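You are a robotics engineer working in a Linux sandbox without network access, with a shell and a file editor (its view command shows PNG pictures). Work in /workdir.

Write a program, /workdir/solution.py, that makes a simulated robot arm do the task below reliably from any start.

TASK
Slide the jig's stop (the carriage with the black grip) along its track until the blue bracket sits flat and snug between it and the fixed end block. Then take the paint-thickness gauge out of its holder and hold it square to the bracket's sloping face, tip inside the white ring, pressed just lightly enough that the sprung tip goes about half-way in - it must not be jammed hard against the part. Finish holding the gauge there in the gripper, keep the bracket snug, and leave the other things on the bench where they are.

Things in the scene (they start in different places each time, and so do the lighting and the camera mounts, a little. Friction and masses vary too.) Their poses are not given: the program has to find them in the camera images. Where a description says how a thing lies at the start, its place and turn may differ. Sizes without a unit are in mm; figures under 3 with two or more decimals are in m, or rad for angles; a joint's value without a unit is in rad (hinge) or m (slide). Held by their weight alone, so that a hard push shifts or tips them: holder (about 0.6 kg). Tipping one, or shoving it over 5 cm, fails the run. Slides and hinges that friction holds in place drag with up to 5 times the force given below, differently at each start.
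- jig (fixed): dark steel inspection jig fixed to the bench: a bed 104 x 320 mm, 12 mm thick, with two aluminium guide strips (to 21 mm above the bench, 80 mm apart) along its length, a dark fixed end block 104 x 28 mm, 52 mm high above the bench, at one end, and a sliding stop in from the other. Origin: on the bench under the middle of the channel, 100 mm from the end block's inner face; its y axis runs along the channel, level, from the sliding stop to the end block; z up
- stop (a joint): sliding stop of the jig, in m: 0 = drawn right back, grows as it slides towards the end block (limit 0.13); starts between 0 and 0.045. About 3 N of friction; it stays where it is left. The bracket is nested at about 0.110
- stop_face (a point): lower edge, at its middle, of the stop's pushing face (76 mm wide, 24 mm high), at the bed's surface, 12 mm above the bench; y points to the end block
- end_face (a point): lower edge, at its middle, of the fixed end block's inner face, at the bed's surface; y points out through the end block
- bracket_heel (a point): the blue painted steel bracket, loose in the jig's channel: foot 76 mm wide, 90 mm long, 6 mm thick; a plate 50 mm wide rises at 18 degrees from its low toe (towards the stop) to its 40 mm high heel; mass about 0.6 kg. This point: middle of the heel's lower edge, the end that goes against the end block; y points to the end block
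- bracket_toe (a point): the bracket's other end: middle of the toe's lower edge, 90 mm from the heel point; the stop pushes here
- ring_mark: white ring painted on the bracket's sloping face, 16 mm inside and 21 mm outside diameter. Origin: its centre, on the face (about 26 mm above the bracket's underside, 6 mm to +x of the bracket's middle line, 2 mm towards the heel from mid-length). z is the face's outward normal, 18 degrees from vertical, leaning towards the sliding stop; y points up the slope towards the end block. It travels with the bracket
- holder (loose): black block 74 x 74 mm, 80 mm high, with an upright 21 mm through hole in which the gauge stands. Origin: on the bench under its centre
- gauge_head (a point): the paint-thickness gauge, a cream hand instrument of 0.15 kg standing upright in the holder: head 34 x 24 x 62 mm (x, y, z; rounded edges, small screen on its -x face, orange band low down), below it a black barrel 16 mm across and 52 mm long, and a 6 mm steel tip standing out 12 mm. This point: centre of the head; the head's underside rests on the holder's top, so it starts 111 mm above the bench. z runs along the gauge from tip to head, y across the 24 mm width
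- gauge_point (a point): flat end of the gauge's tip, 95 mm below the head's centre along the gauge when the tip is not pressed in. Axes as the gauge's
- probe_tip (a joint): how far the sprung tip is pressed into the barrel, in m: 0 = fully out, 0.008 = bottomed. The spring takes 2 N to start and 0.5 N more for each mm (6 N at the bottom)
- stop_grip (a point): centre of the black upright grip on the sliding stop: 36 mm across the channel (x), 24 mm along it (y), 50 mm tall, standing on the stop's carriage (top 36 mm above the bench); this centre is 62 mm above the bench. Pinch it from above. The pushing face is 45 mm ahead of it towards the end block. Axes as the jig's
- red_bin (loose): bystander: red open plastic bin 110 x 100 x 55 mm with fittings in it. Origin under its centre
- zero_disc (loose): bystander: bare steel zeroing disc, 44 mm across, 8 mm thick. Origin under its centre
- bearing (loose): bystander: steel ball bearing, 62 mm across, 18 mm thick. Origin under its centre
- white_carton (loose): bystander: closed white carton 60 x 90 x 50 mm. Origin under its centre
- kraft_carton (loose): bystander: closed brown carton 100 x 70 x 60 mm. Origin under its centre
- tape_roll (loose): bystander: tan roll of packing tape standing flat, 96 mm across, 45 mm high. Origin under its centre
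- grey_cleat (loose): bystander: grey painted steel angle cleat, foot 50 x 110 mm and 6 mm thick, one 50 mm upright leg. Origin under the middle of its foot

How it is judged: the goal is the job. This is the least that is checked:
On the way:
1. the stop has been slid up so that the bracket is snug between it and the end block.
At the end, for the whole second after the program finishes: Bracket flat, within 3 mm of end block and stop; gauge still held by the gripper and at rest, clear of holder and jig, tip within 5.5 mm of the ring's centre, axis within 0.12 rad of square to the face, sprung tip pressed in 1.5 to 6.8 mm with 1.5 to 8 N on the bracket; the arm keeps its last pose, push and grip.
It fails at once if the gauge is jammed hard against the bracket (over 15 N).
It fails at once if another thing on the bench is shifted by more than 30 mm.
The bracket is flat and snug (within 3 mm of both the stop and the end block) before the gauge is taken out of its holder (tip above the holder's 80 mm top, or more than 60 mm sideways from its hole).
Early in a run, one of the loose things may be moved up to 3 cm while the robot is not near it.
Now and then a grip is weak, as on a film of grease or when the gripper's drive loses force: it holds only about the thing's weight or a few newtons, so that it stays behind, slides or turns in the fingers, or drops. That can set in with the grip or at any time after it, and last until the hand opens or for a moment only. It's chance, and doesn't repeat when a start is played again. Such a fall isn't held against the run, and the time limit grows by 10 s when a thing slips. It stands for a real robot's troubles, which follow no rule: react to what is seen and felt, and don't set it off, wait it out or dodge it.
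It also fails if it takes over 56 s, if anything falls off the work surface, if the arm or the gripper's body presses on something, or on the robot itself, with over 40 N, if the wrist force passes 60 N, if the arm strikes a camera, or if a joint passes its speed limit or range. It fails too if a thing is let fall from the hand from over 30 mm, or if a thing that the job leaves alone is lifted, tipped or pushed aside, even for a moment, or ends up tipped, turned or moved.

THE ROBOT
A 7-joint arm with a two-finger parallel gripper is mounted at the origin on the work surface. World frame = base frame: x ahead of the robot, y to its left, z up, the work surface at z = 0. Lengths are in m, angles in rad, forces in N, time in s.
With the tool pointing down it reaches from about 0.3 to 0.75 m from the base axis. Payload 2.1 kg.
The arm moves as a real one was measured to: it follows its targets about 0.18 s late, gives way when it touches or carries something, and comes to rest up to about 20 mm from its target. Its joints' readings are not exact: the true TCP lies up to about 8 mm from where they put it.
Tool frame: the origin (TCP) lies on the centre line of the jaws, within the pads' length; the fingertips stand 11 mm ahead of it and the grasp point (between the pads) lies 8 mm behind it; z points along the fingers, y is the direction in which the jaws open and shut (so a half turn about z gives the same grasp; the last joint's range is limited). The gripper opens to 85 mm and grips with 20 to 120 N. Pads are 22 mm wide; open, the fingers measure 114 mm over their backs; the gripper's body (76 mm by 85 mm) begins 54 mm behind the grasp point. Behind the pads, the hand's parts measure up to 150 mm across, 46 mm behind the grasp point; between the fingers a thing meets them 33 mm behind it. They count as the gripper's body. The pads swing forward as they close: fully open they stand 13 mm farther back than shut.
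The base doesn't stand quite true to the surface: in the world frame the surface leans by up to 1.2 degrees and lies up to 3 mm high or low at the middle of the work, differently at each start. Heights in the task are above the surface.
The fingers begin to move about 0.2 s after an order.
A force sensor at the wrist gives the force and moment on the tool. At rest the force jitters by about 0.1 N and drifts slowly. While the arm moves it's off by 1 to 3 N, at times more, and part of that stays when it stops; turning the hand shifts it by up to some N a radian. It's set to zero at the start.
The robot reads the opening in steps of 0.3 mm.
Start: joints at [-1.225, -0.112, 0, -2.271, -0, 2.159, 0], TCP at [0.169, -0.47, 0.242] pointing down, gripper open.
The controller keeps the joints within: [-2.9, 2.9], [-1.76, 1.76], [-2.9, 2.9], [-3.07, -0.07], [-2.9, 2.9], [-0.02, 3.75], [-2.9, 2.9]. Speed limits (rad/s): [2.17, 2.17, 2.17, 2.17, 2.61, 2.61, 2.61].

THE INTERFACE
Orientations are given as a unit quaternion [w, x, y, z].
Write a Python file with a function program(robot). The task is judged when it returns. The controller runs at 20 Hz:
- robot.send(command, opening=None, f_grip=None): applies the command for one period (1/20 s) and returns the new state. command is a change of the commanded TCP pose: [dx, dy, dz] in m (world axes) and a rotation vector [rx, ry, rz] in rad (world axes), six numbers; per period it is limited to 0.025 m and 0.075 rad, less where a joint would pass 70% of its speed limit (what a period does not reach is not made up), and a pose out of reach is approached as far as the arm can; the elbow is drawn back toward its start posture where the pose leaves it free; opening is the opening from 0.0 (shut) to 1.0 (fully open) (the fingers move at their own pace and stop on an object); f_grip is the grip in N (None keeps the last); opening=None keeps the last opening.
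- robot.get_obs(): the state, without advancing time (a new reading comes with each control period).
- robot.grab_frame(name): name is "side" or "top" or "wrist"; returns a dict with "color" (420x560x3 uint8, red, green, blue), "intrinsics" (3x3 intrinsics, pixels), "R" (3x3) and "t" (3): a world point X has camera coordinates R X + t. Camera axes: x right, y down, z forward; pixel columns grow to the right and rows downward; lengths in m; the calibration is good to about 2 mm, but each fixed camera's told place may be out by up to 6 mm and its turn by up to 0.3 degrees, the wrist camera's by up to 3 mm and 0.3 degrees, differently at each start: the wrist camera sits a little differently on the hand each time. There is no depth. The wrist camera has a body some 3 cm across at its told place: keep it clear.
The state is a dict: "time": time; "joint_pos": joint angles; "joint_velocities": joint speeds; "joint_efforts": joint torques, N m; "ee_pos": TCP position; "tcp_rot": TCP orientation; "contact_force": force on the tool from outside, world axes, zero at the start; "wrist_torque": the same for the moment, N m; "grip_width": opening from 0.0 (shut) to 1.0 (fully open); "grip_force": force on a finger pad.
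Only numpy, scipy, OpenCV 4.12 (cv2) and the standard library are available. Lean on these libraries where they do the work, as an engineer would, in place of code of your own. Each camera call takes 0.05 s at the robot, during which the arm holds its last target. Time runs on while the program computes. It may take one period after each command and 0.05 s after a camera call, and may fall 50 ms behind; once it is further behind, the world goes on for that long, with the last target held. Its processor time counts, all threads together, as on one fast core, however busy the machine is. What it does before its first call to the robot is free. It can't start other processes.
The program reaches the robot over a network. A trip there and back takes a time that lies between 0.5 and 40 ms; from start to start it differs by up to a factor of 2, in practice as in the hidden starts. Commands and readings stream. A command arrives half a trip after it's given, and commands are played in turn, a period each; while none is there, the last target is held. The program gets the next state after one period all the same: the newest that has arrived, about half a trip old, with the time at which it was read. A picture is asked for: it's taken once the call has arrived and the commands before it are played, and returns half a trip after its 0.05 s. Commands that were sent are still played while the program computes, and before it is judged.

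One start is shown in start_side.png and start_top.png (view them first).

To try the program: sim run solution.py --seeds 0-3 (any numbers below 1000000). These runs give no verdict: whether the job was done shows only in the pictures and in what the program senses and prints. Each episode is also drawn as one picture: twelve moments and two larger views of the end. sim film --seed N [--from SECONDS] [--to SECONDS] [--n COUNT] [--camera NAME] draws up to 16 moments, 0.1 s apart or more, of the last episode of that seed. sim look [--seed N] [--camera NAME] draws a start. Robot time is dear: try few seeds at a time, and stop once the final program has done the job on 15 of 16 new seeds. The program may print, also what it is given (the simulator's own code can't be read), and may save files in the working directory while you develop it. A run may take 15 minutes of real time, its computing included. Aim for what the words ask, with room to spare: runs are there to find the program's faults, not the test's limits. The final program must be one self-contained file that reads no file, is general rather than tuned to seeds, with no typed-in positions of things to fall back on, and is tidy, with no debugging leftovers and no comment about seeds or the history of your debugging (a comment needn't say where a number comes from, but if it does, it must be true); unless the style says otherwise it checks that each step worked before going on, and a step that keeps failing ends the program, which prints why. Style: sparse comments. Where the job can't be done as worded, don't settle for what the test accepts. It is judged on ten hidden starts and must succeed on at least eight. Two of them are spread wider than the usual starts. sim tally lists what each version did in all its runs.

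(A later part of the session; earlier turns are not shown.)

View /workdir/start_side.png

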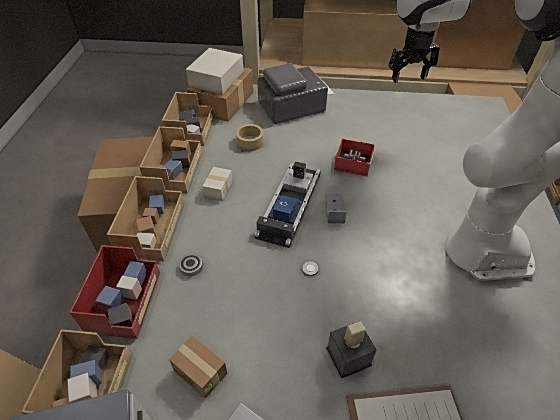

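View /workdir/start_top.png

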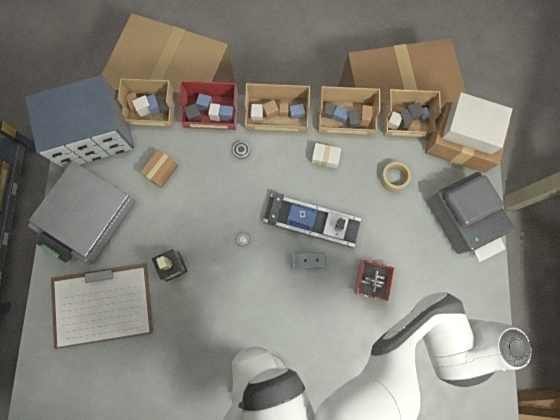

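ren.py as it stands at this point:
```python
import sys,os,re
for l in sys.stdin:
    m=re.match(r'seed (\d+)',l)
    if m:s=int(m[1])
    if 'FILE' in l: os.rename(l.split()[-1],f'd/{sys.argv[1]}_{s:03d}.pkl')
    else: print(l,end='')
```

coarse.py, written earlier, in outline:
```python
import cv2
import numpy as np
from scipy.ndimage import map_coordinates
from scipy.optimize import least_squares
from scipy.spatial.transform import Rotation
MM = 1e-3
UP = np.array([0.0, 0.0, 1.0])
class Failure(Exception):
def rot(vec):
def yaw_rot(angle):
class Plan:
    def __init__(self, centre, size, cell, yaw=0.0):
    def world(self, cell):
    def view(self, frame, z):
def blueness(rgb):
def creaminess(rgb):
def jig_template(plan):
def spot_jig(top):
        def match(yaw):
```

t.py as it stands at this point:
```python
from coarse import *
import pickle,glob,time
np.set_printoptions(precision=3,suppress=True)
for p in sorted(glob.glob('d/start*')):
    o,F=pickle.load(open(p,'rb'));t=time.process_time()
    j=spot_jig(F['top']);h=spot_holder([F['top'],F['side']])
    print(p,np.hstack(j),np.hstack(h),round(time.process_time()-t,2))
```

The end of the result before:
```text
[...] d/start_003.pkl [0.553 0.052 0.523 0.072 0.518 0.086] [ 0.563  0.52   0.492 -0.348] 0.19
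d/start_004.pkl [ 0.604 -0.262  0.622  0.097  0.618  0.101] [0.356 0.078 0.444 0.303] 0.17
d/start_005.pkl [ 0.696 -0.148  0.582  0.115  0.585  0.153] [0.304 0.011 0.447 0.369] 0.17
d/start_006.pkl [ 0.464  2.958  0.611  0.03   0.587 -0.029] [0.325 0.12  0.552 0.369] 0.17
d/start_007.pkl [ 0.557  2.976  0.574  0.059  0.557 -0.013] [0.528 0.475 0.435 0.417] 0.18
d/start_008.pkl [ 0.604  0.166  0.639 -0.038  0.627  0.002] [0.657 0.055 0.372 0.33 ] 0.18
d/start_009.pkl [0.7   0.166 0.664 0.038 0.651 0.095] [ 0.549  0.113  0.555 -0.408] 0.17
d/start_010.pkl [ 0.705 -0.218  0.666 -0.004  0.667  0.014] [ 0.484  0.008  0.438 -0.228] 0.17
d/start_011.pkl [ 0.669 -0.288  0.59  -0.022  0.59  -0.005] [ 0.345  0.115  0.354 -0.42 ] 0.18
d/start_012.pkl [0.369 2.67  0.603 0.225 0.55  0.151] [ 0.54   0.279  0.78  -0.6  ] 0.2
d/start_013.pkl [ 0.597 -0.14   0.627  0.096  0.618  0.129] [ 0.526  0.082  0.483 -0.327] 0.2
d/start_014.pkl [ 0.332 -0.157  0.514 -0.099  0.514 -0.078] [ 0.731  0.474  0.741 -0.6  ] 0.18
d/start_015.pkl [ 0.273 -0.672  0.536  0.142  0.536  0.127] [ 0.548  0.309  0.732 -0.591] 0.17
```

```bash
cd /workdir; cat coarse.py > p1.py; cat >> p1.py <<'E'
import pickle,time
def down(yaw): return yaw_rot(yaw)@np.diag([1.,-1,-1])
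def program(robot):
    o=robot.get_obs();L=[];P=[]
    F={n:robot.grab_frame(n) for n in('side','top','wrist')}
    _,yaw,c,b=spot_jig(F['top']);h=spot_holder([F['top'],F['side']])[2]
    S=dict(p=o['ee_pos'].copy(),R=Rotation.from_quat(o['tcp_rot'],scalar_first=True).as_matrix())
    def step(p,R,op=None):
        o=robot.send(np.r_[p-S['p'],Rotation.from_matrix(R@S['R'].T).as_rotvec()],op)
        S['p']=p;S['R']=R;L.append((p,R,o))
    def move(p,R,T,w=12,lin=False):
        p0,R0=S['p'],S['R'];n=int(T*20);rv=Rotation.from_matrix(R@R0.T).as_rotvec()
        for i in range(1,n+1):
            u=i/n;s=u if lin else u*u*(3-2*u);step(p0+s*(p-p0),rot(s*rv)@R0)
        for i in range(w):step(p,R)
    def pic(t):P.append((t,robot.grab_frame('wrist'),robot.get_obs()))
    pic('start')
    J=yaw_rot(yaw);R=down(yaw)
    move(np.r_[h,.22],down(0),1.8);pic('h')
    move(np.r_[h,.17],down(0),.6);pic('h2')
    move(np.r_[c,.2],R,1.6);pic('j')
    q=np.r_[c,.12]+J@[-.02,-.05,0];move(q,R,1);pic('j2')
    q=np.r_[b,.10]+J@[-.0,0,0];move(q,R,1);pic('j3')
    R=rot(J[:,0]*np.radians(18))@R
    q=np.r_[b,.04]-R[:,2]*.12;move(q,R,1);pic('j4')
    move(q+R[:,2]*.02,R,2.5,lin=True);move(q,R,2.5,lin=True)
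    for i in range(20):step(S['p'],R,.28)
    pic('c')
    p='d/tmp_%d.pkl'%time.time_ns();print('FILE',p)
    pickle.dump((L,P),open(p,'wb'))
E
sim run p1.py --seeds 0-1 | python3 ren.py ex
cat > t.py <<'E'
from coarse import *
import pickle,glob,time
np.set_printoptions(precision=1,suppress=True,linewidth=200)
r=[]
for p in sorted(glob.glob('d/ex*')):
    L,P=pickle.load(open(p,'rb'));r+=[x[1]['color'] for x in P[1:7]]
cv2.imwrite('m.png',np.vstack([np.hstack(r[i*3:i*3+3]) for i in range(4)])[...,::-1])
for p,R,o in L[::3]:
    print('%.2f'%o['time'],p*1e3,(o['ee_pos']-p)*1e3,1e3*(Rotation.from_quat(o['tcp_rot'],scalar_first=True)*Rotation.from_matrix(R.T)).as_rotvec(),o['contact_force'],round(o['grip_width'],2))
E
python3 t.py; python3 -c "import matplotlib"
```

View /workdir/m.png

```text
seed 0: ran (20.17 s, 0.13 s of it while the program computed)
  peaks (forces smoothed over 0.04 s; joint_speed as a share of its limit): {'wrist_N': 1.09, 'joint_speed': 0.28}
  printed:
seed 1: ran (20.25 s, 0.12 s of it while the program computed)
  peaks (forces smoothed over 0.04 s; joint_speed as a share of its limit): {'wrist_N': 2.12, 'joint_speed': 0.56}
  printed:
seed 0 drawn, picture: /workdir/pics/film_20_0.png
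seed 1 drawn, picture: /workdir/pics/film_20_1.png
2 run
0.52 [ 169.6 -467.7  241.1] [-0.4 -1.8  0. ] [ 0.   0.  -2.8] [-0.1  0.1  0. ] 1.0
0.67 [ 175.4 -442.7  240.4] [ -6.3 -26.6   0.6] [  0.4   0.2 -41.9] [-0.2 -0.1  0.3] 1.0
0.82 [ 187.1 -392.3  239.1] [-15.3 -69.6  -2.1] [   9.     4.6 -110.4] [-0.8 -1.2 -0.2] 1.0
0.97 [ 203.4 -322.1  237.2] [ -20.  -109.1   -5.2] [  21.1   15.8 -166.4] [-0.  -1.7 -0.6] 1.0
1.12 [ 223.2 -237.4  234.9] [ -17.2 -137.2   -3.1] [  23.    18.2 -203.7] [-0.5 -1.6 -0.6] 1.0
1.27 [ 245.  -143.6  232.3] [ -14.6 -154.6    1.9] [  22.2   19.8 -225.4] [1.1 0.6 0.3] 1.0
1.42 [267.6 -46.2 229.7] [ -19.2 -170.4    6. ] [  18.5   23.9 -234.3] [1.5 0.6 0.1] 1.0
1.57 [289.9  49.4 227.1] [ -27.9 -187.2    7.3] [  13.8   21.1 -223.1] [ 0.3  1.3 -0.3] 1.0
1.72 [310.4 137.7 224.7] [ -35.9 -200.8    7. ] [   8.6    9.7 -199. ] [-0.4  0.4 -0.4] 1.0
1.87 [328.1 213.4 222.7] [ -43.1 -204.4    5.6] [   2.9    0.2 -174.3] [0.5 1.5 1.9] 1.0
2.02 [341.5 271.  221.1] [ -49.1 -196.2    5.4] [ -12.9  -16.1 -140.9] [-0.4  1.1 -0.7] 1.0
2.17 [349.4 305.  220.2] [ -45.8 -171.4    7.3] [-30.4 -36.6 -89.9] [ 0.7  2.3 -0.4] 1.0
2.32 [351. 312. 220.] [ -37.8 -129.7    5.9] [-17.5 -33.7 -29.9] [0.8 2.9 0.5] 1.0
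2.47 [351. 312. 220.] [ -31.1 -107.     2.8] [ -6.6 -16.6   2.8] [ 0.5  1.8 -0.1] 1.0
2.62 [351. 312. 220.] [ -27.9 -103.4   -0.1] [-2.2 -2.8  9.8] [ 0.7  1.1 -0. ] 1.0
2.77 [351. 312. 220.] [ -27.3 -104.1   -0.5] [-0.5  1.9 10.6] [ 0.2  0.7 -0.2] 1.0
3.01 [351. 312. 219.] [ -27.7 -103.     2.5] [-0.1  0.7 11.9] [-0.2  0.8  0.1] 1.0
3.16 [351. 312. 207.] [ -27.8 -102.3   14.6] [ 1.4  1.3 12.1] [0.1 0.7 0. ] 1.0
3.31 [351.  312.  188.8] [ -25.8 -101.1   29.9] [ 2.5 -2.1 12. ] [0.  1.  0.8] 1.0
3.46 [351.  312.  173.7] [ -24.3 -100.2   31.9] [ 3.9 -4.9 11.7] [0.3 0.7 0.9] 1.0
3.61 [351. 312. 170.] [ -24.5 -100.5   17. ] [ 3.6 -1.3 11.8] [ 0.4  0.8 -1.1] 1.0
3.76 [351. 312. 170.] [ -25.4 -100.6    4.4] [ 3.6  7.4 12.2] [ 0.4  1.  -1.3] 1.0
3.91 [351. 312. 170.] [ -25.5 -100.4    1.8] [ 4.4 11.7 12.2] [ 0.1  0.9 -0.3] 1.0
4.06 [351. 312. 170.] [ -25.3 -100.2    3. ] [ 4.7 10.1 12.3] [ 0.2  1.1 -0.2] 1.0
4.31 [351.4 311.2 170.1] [-25.7 -99.    4.6] [ 4.8  8.1 11.7] [ 0.2  0.8 -0.1] 1.0
4.46 [356.7 300.  171.3] [-31.  -88.1   3.4] [5.  9.  1.8] [-0.2  1.1 -0.2] 1.0
4.61 [367.2 277.9 173.7] [-38.6 -71.1   1.6] [  2.3   7.4 -20.1] [-0.   1.3  0.4] 1.0
4.76 [381.7 247.4 177. ] [-44.5 -56.2  -0.3] [ -1.8   3.7 -50.8] [0.1 1.1 0.1] 1.0
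4.91 [398.8 211.5 180.8] [-48.7 -44.8  -1.7] [  1.1   1.1 -63.3] [-0.1  1.2 -0.1] 1.0
5.06 [417.2 172.8 185. ] [-52.3 -40.1  -3.7] [  3.2  -2.  -69.7] [-0.6  1.2 -0.1] 1.0
5.21 [435.6 134.1 189.2] [-55.7 -40.5  -5. ] [  5.3  -7.  -72.4] [ 0.3  0.9 -0.3] 1.0
5.36 [452.7  98.2 193. ] [-55.  -42.9  -4.3] [  9.  -15.7 -70.7] [ 0.2 -0.3  0. ] 1.0
5.51 [467.2  67.8 196.3] [-51.2 -48.6  -3.3] [ 11.9 -23.3 -65.3] [0.3 0.5 0.4] 1.0
5.66 [477.7  45.6 198.7] [-45.8 -59.   -2.6] [ 13.2 -24.6 -56.3] [ 0.7  0.3 -0. ] 1.0
5.81 [483.1  34.5 199.9] [-38.1 -73.8  -1.7] [ 13.5 -23.5 -43.4] [ 0.1 -0.1 -0.2] 1.0
5.96 [483.4  33.7 200. ] [-29.6 -89.6  -0.9] [ 12.5 -21.2 -29.4] [ 0.  -0.1 -0.2] 1.0
6.11 [483.4  33.7 200. ] [-25.7 -94.8  -1.3] [ 10.9 -18.4 -23.7] [0.4 0.7 0. ] 1.0
6.26 [483.4  33.7 200. ] [-25.1 -94.9  -1.6] [ 10.7 -17.  -22. ] [-0.1  0.9 -0.1] 1.0
6.41 [483.4  33.7 200. ] [-25.1 -94.8  -1.6] [ 10.6 -16.8 -21.2] [-0.2  0.9  0.1] 1.0
6.66 [483.3  32.2 197.8] [-25.  -93.2   0.7] [  9.4 -16.7 -20.5] [ 0.   0.9 -0.1] 1.0
6.81 [482.4  25.3 187.5] [-24.3 -86.9  10.8] [  9.  -16.3 -20.1] [0.2 1.4 0.1] 1.0
6.96 [481.2  14.8 171.8] [-24.6 -80.4  23.1] [  8.9  -9.  -19.4] [-0.1  1.6  0.7] 1.0
7.11 [479.8   2.9 154. ] [-23.9 -77.5  31.3] [  7.5  -0.7 -18.6] [-0.1  1.7  0.9] 1.0
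7.26 [478.4  -8.3 137.3] [-22.2 -78.2  31.6] [  4.    1.3 -17.3] [0.2 0.5 0. ] 1.0
7.41 [477.4 -16.6 124.9] [-22.5 -82.4  24.7] [  0.5   4.6 -15.9] [-0.1  0.3  0.1] 1.0
7.56 [477.1 -19.8 120. ] [-23.7 -90.   13.3] [ -2.8   8.3 -14.5] [-0.1  0.3 -0.5] 1.0
7.71 [477.1 -19.8 120. ] [-24.6 -96.5   3.4] [ -4.9  11.8 -13.8] [ 0.4  0.5 -0.4] 1.0
7.86 [477.1 -19.8 120. ] [-25.  -98.1   0.8] [ -5.3  13.4 -13.9] [0.1 0.8 0.1] 1.0
8.01 [477.1 -19.8 120. ] [-24.9 -98.2   0.9] [ -5.4  13.  -14. ] [0.4 0.8 0.4] 1.0
8.16 [477.1 -19.8 120. ] [-24.9 -98.3   0.9] [ -5.4  12.9 -14.2] [0.5 0.9 0.3] 1.0
8.40 [476.9 -15.3 118.8] [ -24.8 -103.     2.1] [ -5.3  12.9 -14.3] [0.4 0.7 0.4] 1.0
8.55 [476.6  -3.8 115.7] [ -24.1 -113.1    5.2] [ -5.3  12.8 -11.3] [0.1 0.6 0.3] 1.0
8.70 [476.1  11.6 111.5] [ -22.9 -122.1    8.3] [-5.4 12.2  2.4] [0.3 0.3 0. ] 1.0
8.85 [475.6  28.1 107. ] [ -22.7 -126.9    9.3] [-4.7 11.7 16.4] [0.3 0.2 0.4] 1.0
9.00 [475.2  42.6 103.1] [ -23.1 -126.1    8.9] [-4.7 11.3 19.6] [ 0.1  0.5 -0.3] 1.0
9.15 [474.9  52.1 100.6] [ -23.6 -119.     7.7] [-4.9 10.6 21.2] [0.3 0.9 0.5] 1.0
9.30 [474.8  54.1 100. ] [ -24.1 -108.1    5.3] [-5.  10.1 22.3] [ 0.3  1.8 -0. ] 1.0
9.45 [474.8  54.1 100. ] [ -24.6 -102.5    3.7] [-5.  10.2 22.8] [ 0.1  1.2 -0.1] 1.0
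9.60 [474.8  54.1 100. ] [ -24.6 -102.2    3.5] [-5.  10.2 22.6] [0.3 0.5 0. ] 1.0
9.75 [474.8  54.1 100. ] [ -24.6 -102.2    3.5] [-5.  10.1 22.6] [0.3 0.7 0.2] 1.0
9.99 [474.9  53.9 100.4] [ -24.7 -102.     3.1] [-7.2  9.4 22.6] [0.1 0.7 0. ] 1.0
10.14 [475.8  50.4 105.6] [-25.6 -98.4  -2.1] [-35.7   1.2  21.5] [0.4 0.6 0.3] 1.0
10.29 [477.6  44.  115.3] [-27.1 -90.2 -11.7] [-75.  -14.8   2.9] [ 0.6  1.  -0.1] 1.0
10.44 [479.6  36.2 127.1] [-29.1 -83.8 -21.2] [-102.8  -26.1   -7. ] [-0.1  1.5  0.1] 1.0
10.59 [481.7  28.4 138.9] [-30.1 -84.6 -23.8] [-112.   -24.3  -10.6] [ 0.7  0.9 -0.5] 1.0
10.74 [483.4  22.  148.5] [-30.  -88.7 -19.8] [-102.4  -20.2  -12.8] [ 0.4  0.6 -0.1] 1.0
10.89 [484.4  18.6 153.7] [-29.8 -93.6 -11.1] [-74.2 -14.6 -13.9] [0.4 0.4 0. ] 1.0
11.04 [484.4  18.3 154.1] [-29.  -98.7  -1.5] [-37.9  -8.  -14.4] [-0.   0.   0.7] 1.0
11.19 [484.4  18.3 154.1] [ -27.7 -100.7    1.3] [-25.9  -5.6 -14.2] [0.3 0.4 0.3] 1.0
11.34 [484.4  18.3 154.1] [ -27.6 -100.6   -0.1] [-24.6  -2.8 -13.6] [ 0.2  0.7 -0. ] 1.0
11.49 [484.4  18.3 154.1] [ -27.9 -100.5   -1. ] [-24.2  -0.9 -13.2] [ 0.4  0.5 -0.1] 1.0
11.73 [484.4  18.6 153.4] [ -27.6 -100.3   -0.2] [-24.2  -1.1 -12.3] [ 0.4  0.5 -0.1] 1.0
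11.88 [484.3  18.9 152.2] [ -27.4 -100.5    0.9] [-24.1  -1.  -12. ] [ 0.3  0.5 -0. ] 1.0
12.03 [484.2  19.3 151.1] [ -27.5 -100.6    1.5] [-23.4  -0.1 -11.9] [0.5 0.3 0.1] 1.0
12.18 [484.1  19.6 149.9] [ -27.6 -100.5    1.8] [-22.5   1.7 -11.7] [ 0.4  0.5 -0. ] 1.0
12.33 [484.   20.  148.8] [ -27.8 -100.3    1.9] [-21.4   3.6 -11.4] [0.4 0.3 0.2] 1.0
12.48 [483.9  20.3 147.7] [ -28.  -100.2    2.1] [-20.3   5.4 -10.9] [0.1 0.6 0.4] 1.0
12.63 [483.8  20.7 146.5] [ -28.1 -100.1    2.4] [-19.3   6.9 -10.5] [0.1 0.8 0.6] 1.0
12.78 [483.7  21.1 145.4] [ -28.2 -100.     2.7] [-18.3   8.5 -10. ] [-0.1  0.7  0.4] 1.0
12.93 [483.6  21.4 144.2] [-28.4 -99.9   3. ] [-17.2  10.1  -9.6] [0.3 0.8 0.3] 1.0
13.08 [483.5  21.8 143.1] [-28.5 -99.7   3.3] [-16.1  11.7  -9.1] [0.2 0.8 0.3] 1.0
13.23 [483.4  22.1 142. ] [-28.7 -99.6   3.5] [-15.   13.4  -8.6] [0.3 0.6 0.3] 1.0
13.38 [483.3  22.5 140.8] [-28.8 -99.5   3.8] [-13.9  15.   -8.2] [0.3 0.8 0.3] 1.0
13.53 [483.2  22.9 139.7] [-29.  -99.4   4.1] [-12.8  16.6  -7.7] [0.3 0.8 0.4] 1.0
13.68 [483.1  23.2 138.5] [-28.8 -99.4   4.3] [-12.3  17.3  -7.4] [0.5 0.7 0.2] 1.0
13.83 [483.   23.6 137.4] [-28.5 -99.4   4.5] [-12.1  17.4  -7.3] [ 0.5  0.8 -0.1] 1.0
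13.98 [482.9  23.9 136.2] [-28.2 -99.5   4.5] [-12.   17.6  -7.2] [0.2 1.  0.1] 1.0
14.13 [482.8  24.3 135.1] [-27.8 -99.6   4.6] [-11.9  17.7  -7.1] [0.2 0.9 0. ] 1.0
14.28 [482.8  24.3 135.1] [-27.6 -99.3   3.6] [-11.8  17.7  -7. ] [0.2 0.9 0.1] 1.0
14.43 [482.8  24.3 135.1] [-27.5 -99.2   2.9] [-11.8  18.1  -6.9] [ 0.1  0.8 -0.1] 1.0
14.58 [482.8  24.3 135.1] [-27.5 -99.2   2.8] [-11.7  18.2  -6.9] [ 0.   0.8 -0.1] 1.0
14.73 [482.8  24.3 135.1] [-27.5 -99.2   2.8] [-11.6  18.2  -7. ] [ 0.   0.9 -0. ] 1.0
14.88 [482.9  23.9 136.2] [-27.6 -98.8   1.7] [-11.5  18.1  -7.1] [0.1 0.9 0. ] 1.0
15.03 [483.   23.6 137.4] [-27.7 -98.6   0.5] [-11.4  18.1  -7.3] [0.1 0.7 0.1] 1.0
15.18 [483.1  23.2 138.5] [-27.9 -98.5  -0.6] [-11.4  18.1  -7.8] [ 0.1  0.6 -0.1] 1.0
15.33 [483.2  22.9 139.7] [-28.  -98.5  -1.7] [-11.3  18.   -8.4] [ 0.1  0.7 -0.2] 1.0
15.48 [483.3  22.5 140.8] [-28.2 -98.4  -2.9] [-11.2  17.9  -8.9] [ 0.2  0.6 -0. ] 1.0
15.63 [483.4  22.1 142. ] [-28.3 -98.3  -4. ] [-11.2  17.9  -9.4] [ 0.1  0.6 -0.2] 1.0
15.78 [483.5  21.8 143.1] [-28.1 -98.3  -4.9] [-11.3  17.2  -9.9] [ 0.   0.7 -0.4] 1.0
15.93 [483.6  21.4 144.2] [-27.5 -98.4  -5.5] [-11.7  15.7 -10.5] [-0.1  0.8 -0.1] 1.0
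16.08 [483.7  21.1 145.4] [-26.8 -98.6  -6. ] [-12.1  14.  -11.1] [-0.2  0.4 -0.1] 1.0
16.23 [483.8  20.7 146.5] [-26.1 -98.7  -6.5] [-12.5  12.4 -11.7] [-0.1  0.7  0.1] 1.0
16.38 [483.9  20.3 147.7] [-25.5 -98.8  -7.1] [-13.   10.9 -12.3] [0.1 0.6 0. ] 1.0
16.53 [484.   20.  148.8] [-24.8 -98.9  -7.7] [-13.4   9.3 -12.9] [-0.1  0.8 -0. ] 1.0
16.68 [484.1  19.6 149.9] [-24.2 -99.1  -8.2] [-13.8   7.7 -13.5] [-0.   0.7  0.3] 1.0
16.83 [484.2  19.3 151.1] [-23.6 -99.2  -8.7] [-14.2   6.1 -14.1] [-0.   0.7 -0.1] 1.0
16.98 [484.3  18.9 152.2] [-23.  -99.3  -9.1] [-14.7   4.3 -14.7] [-0.1  0.6  0.2] 1.0
17.13 [484.4  18.6 153.4] [-22.8 -99.2  -9.1] [-14.4   3.4 -15. ] [-0.1  0.8  0.2] 1.0
17.28 [484.4  18.3 154.1] [-22.7 -99.2  -8.7] [-13.8   3.  -15.2] [0.2 0.7 0.2] 1.0
17.43 [484.4  18.3 154.1] [-22.5 -99.5  -7.5] [-13.3   2.6 -15.4] [0.1 0.7 0.1] 1.0
17.58 [484.4  18.3 154.1] [-22.5 -99.6  -7.1] [-13.2   2.2 -15.6] [0.3 0.7 0. ] 1.0
17.73 [484.4  18.3 154.1] [-22.5 -99.5  -7.1] [-13.1   2.2 -15.5] [0.2 0.8 0.1] 1.0
17.88 [484.4  18.3 154.1] [-22.4 -99.5  -7.1] [-13.1   2.2 -15.4] [0.2 0.8 0.1] 1.0
18.03 [484.4  18.3 154.1] [-22.4 -99.5  -7.1] [-13.1   2.2 -15.4] [0.2 0.8 0.1] 1.0
18.18 [484.4  18.3 154.1] [-22.4 -99.5  -7.1] [-13.1   2.2 -15.4] [0.2 0.8 0.2] 0.84
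18.33 [484.4  18.3 154.1] [-22.4 -99.5  -7.1] [-13.    2.2 -15.4] [0.2 0.8 0. ] 0.59
18.48 [484.4  18.3 154.1] [-22.4 -99.5  -7.1] [-13.    2.2 -15.4] [0.2 0.8 0.1] 0.32
18.63 [484.4  18.3 154.1] [-22.4 -99.5  -7.1] [-13.    2.2 -15.4] [0.3 0.9 0.1] 0.28
18.78 [484.4  18.3 154.1] [-22.4 -99.5  -7.1] [-13.    2.2 -15.4] [0.2 0.8 0. ] 0.28
Traceback (most recent call last):
  File "<string>", line 1, in <module>
    import matplotlib
ModuleNotFoundError: No module named 'matplotlib'
```

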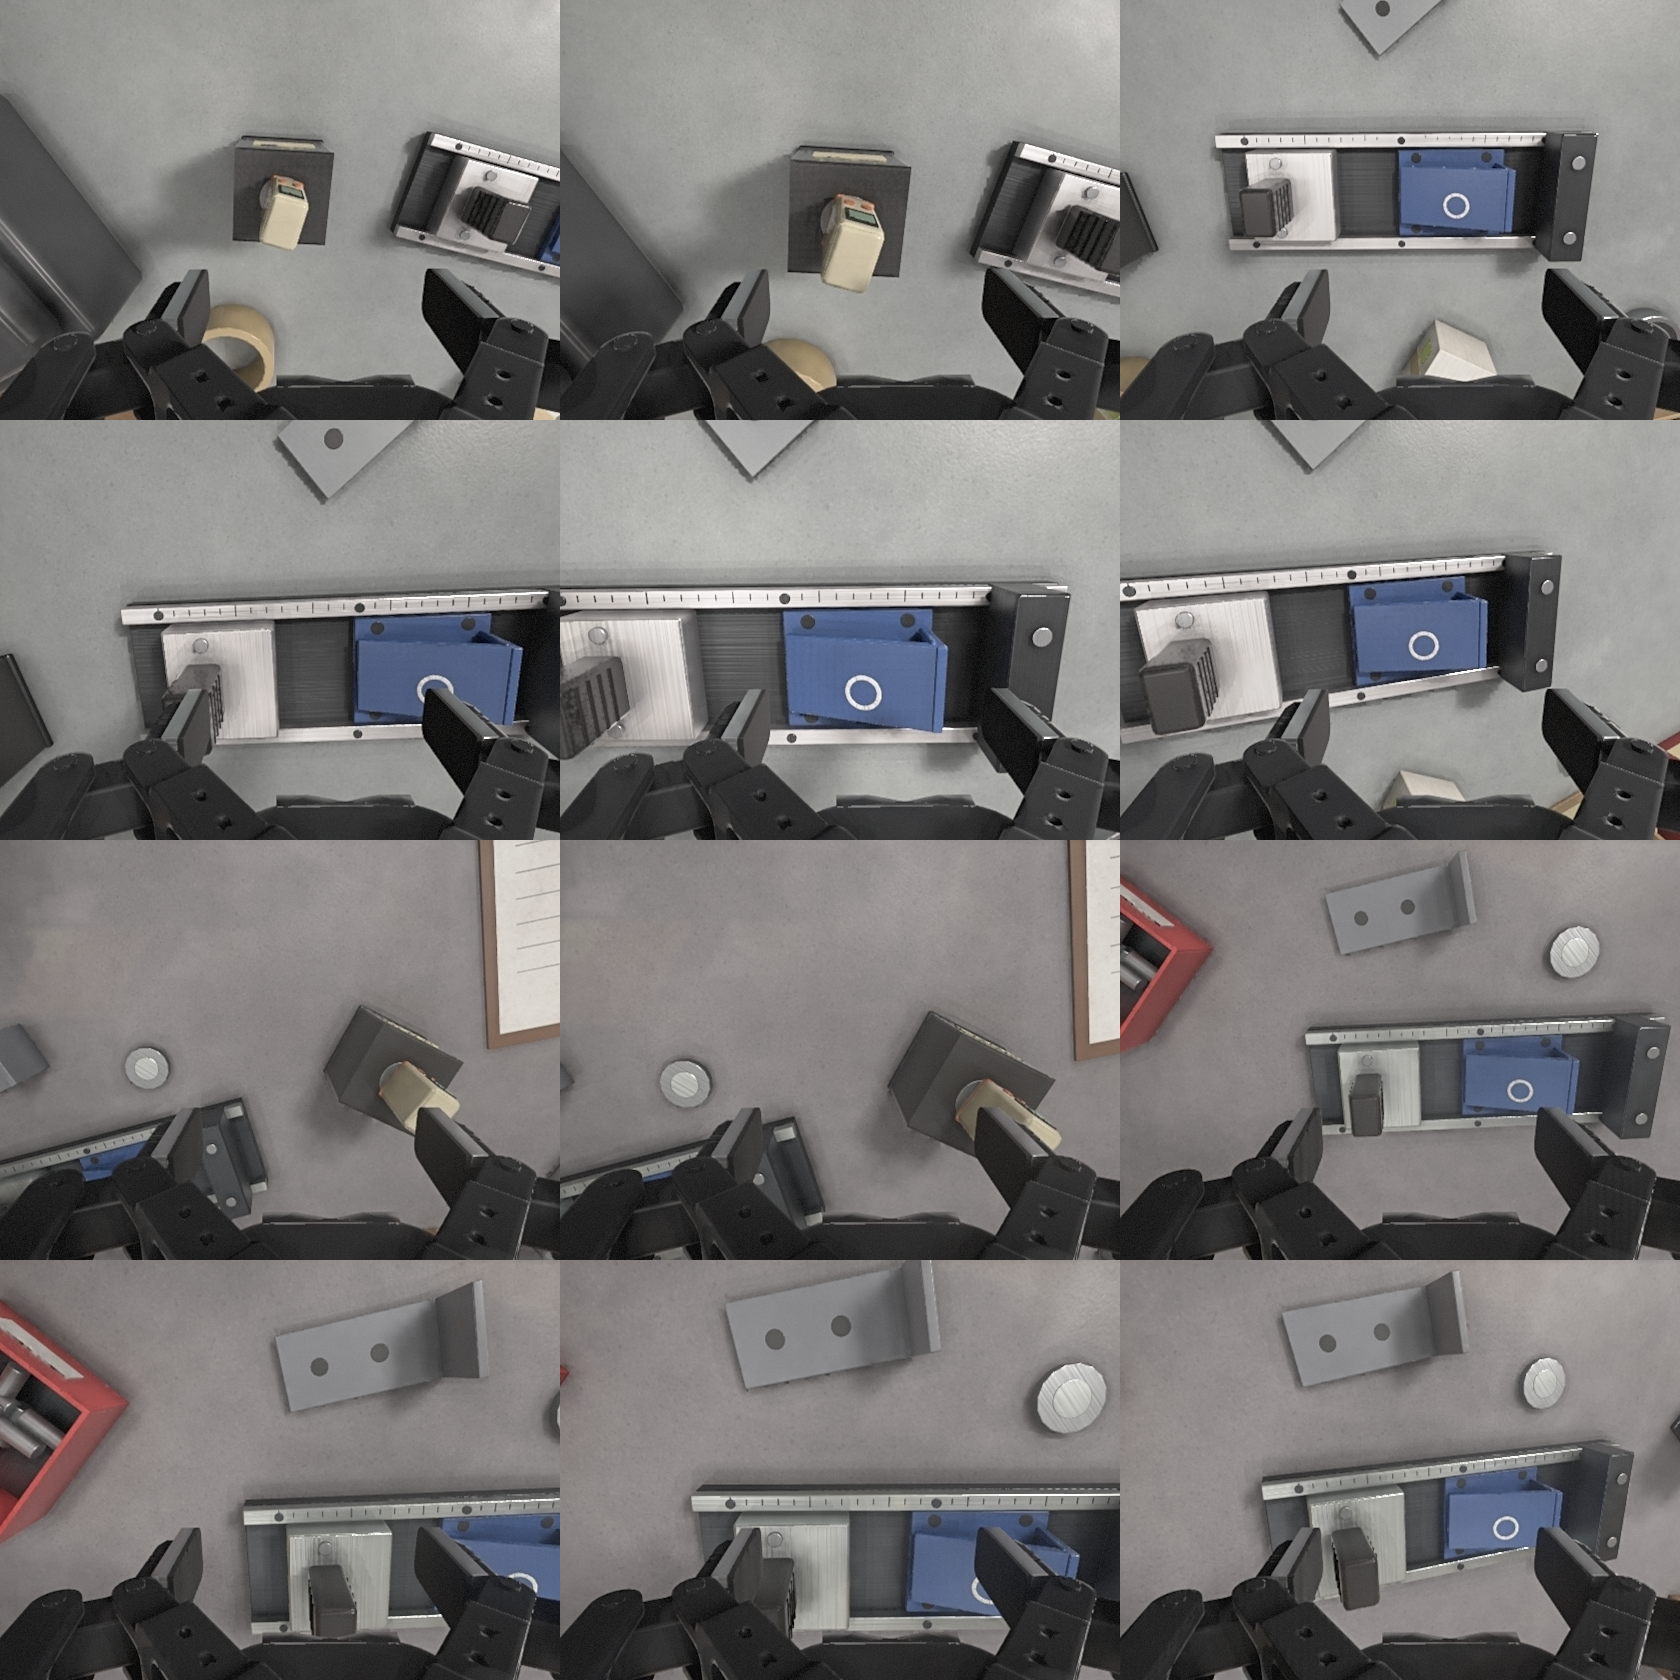

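```bash
cd /workdir; cat > t.py <<'E'
from coarse import *
import pickle,glob,time
r=[]
for p,c,yaw,k,z in [(0,(.559,-.102),-.305,3,.021),(0,(.559,-.102),-.305,5,.021),(1,(.483,.034),.262,3,.021)]:
    L,P=pickle.load(open(f'd/ex_00{p}.pkl','rb'))
    im=Plan(c,(.14,.38),.00025,yaw).view(P[k][1],z).astype(np.uint8).transpose(1,0,2).copy()
    for y in range(-180,181,20):
        cv2.line(im,(760+4*y,0),(760+4*y,30),(255,0,0));cv2.putText(im,str(y),(762+4*y,20),0,.4,(255,0,0))
    for x in range(-60,61,10):
        cv2.line(im,(0,280+4*x),(60,280+4*x),(255,0,0));cv2.putText(im,str(x),(0,278+4*x),0,.4,(255,0,0))
    r.append(im)
cv2.imwrite('m.png',np.vstack(r)[...,::-1])
L,P=pickle.load(open(f'd/ex_000.pkl','rb'))
L,Q=pickle.load(open(f'd/ex_001.pkl','rb'))
cv2.imwrite('m2.png',cv2.resize(np.hstack([P[2][1]['color'][130:310,210:370],Q[1][1]['color'][140:320,320:480]]),None,fx=5,fy=5,interpolation=cv2.INTER_CUBIC)[...,::-1])
E
python3 t.py
```

View /workdir/m.png

View /workdir/m2.png

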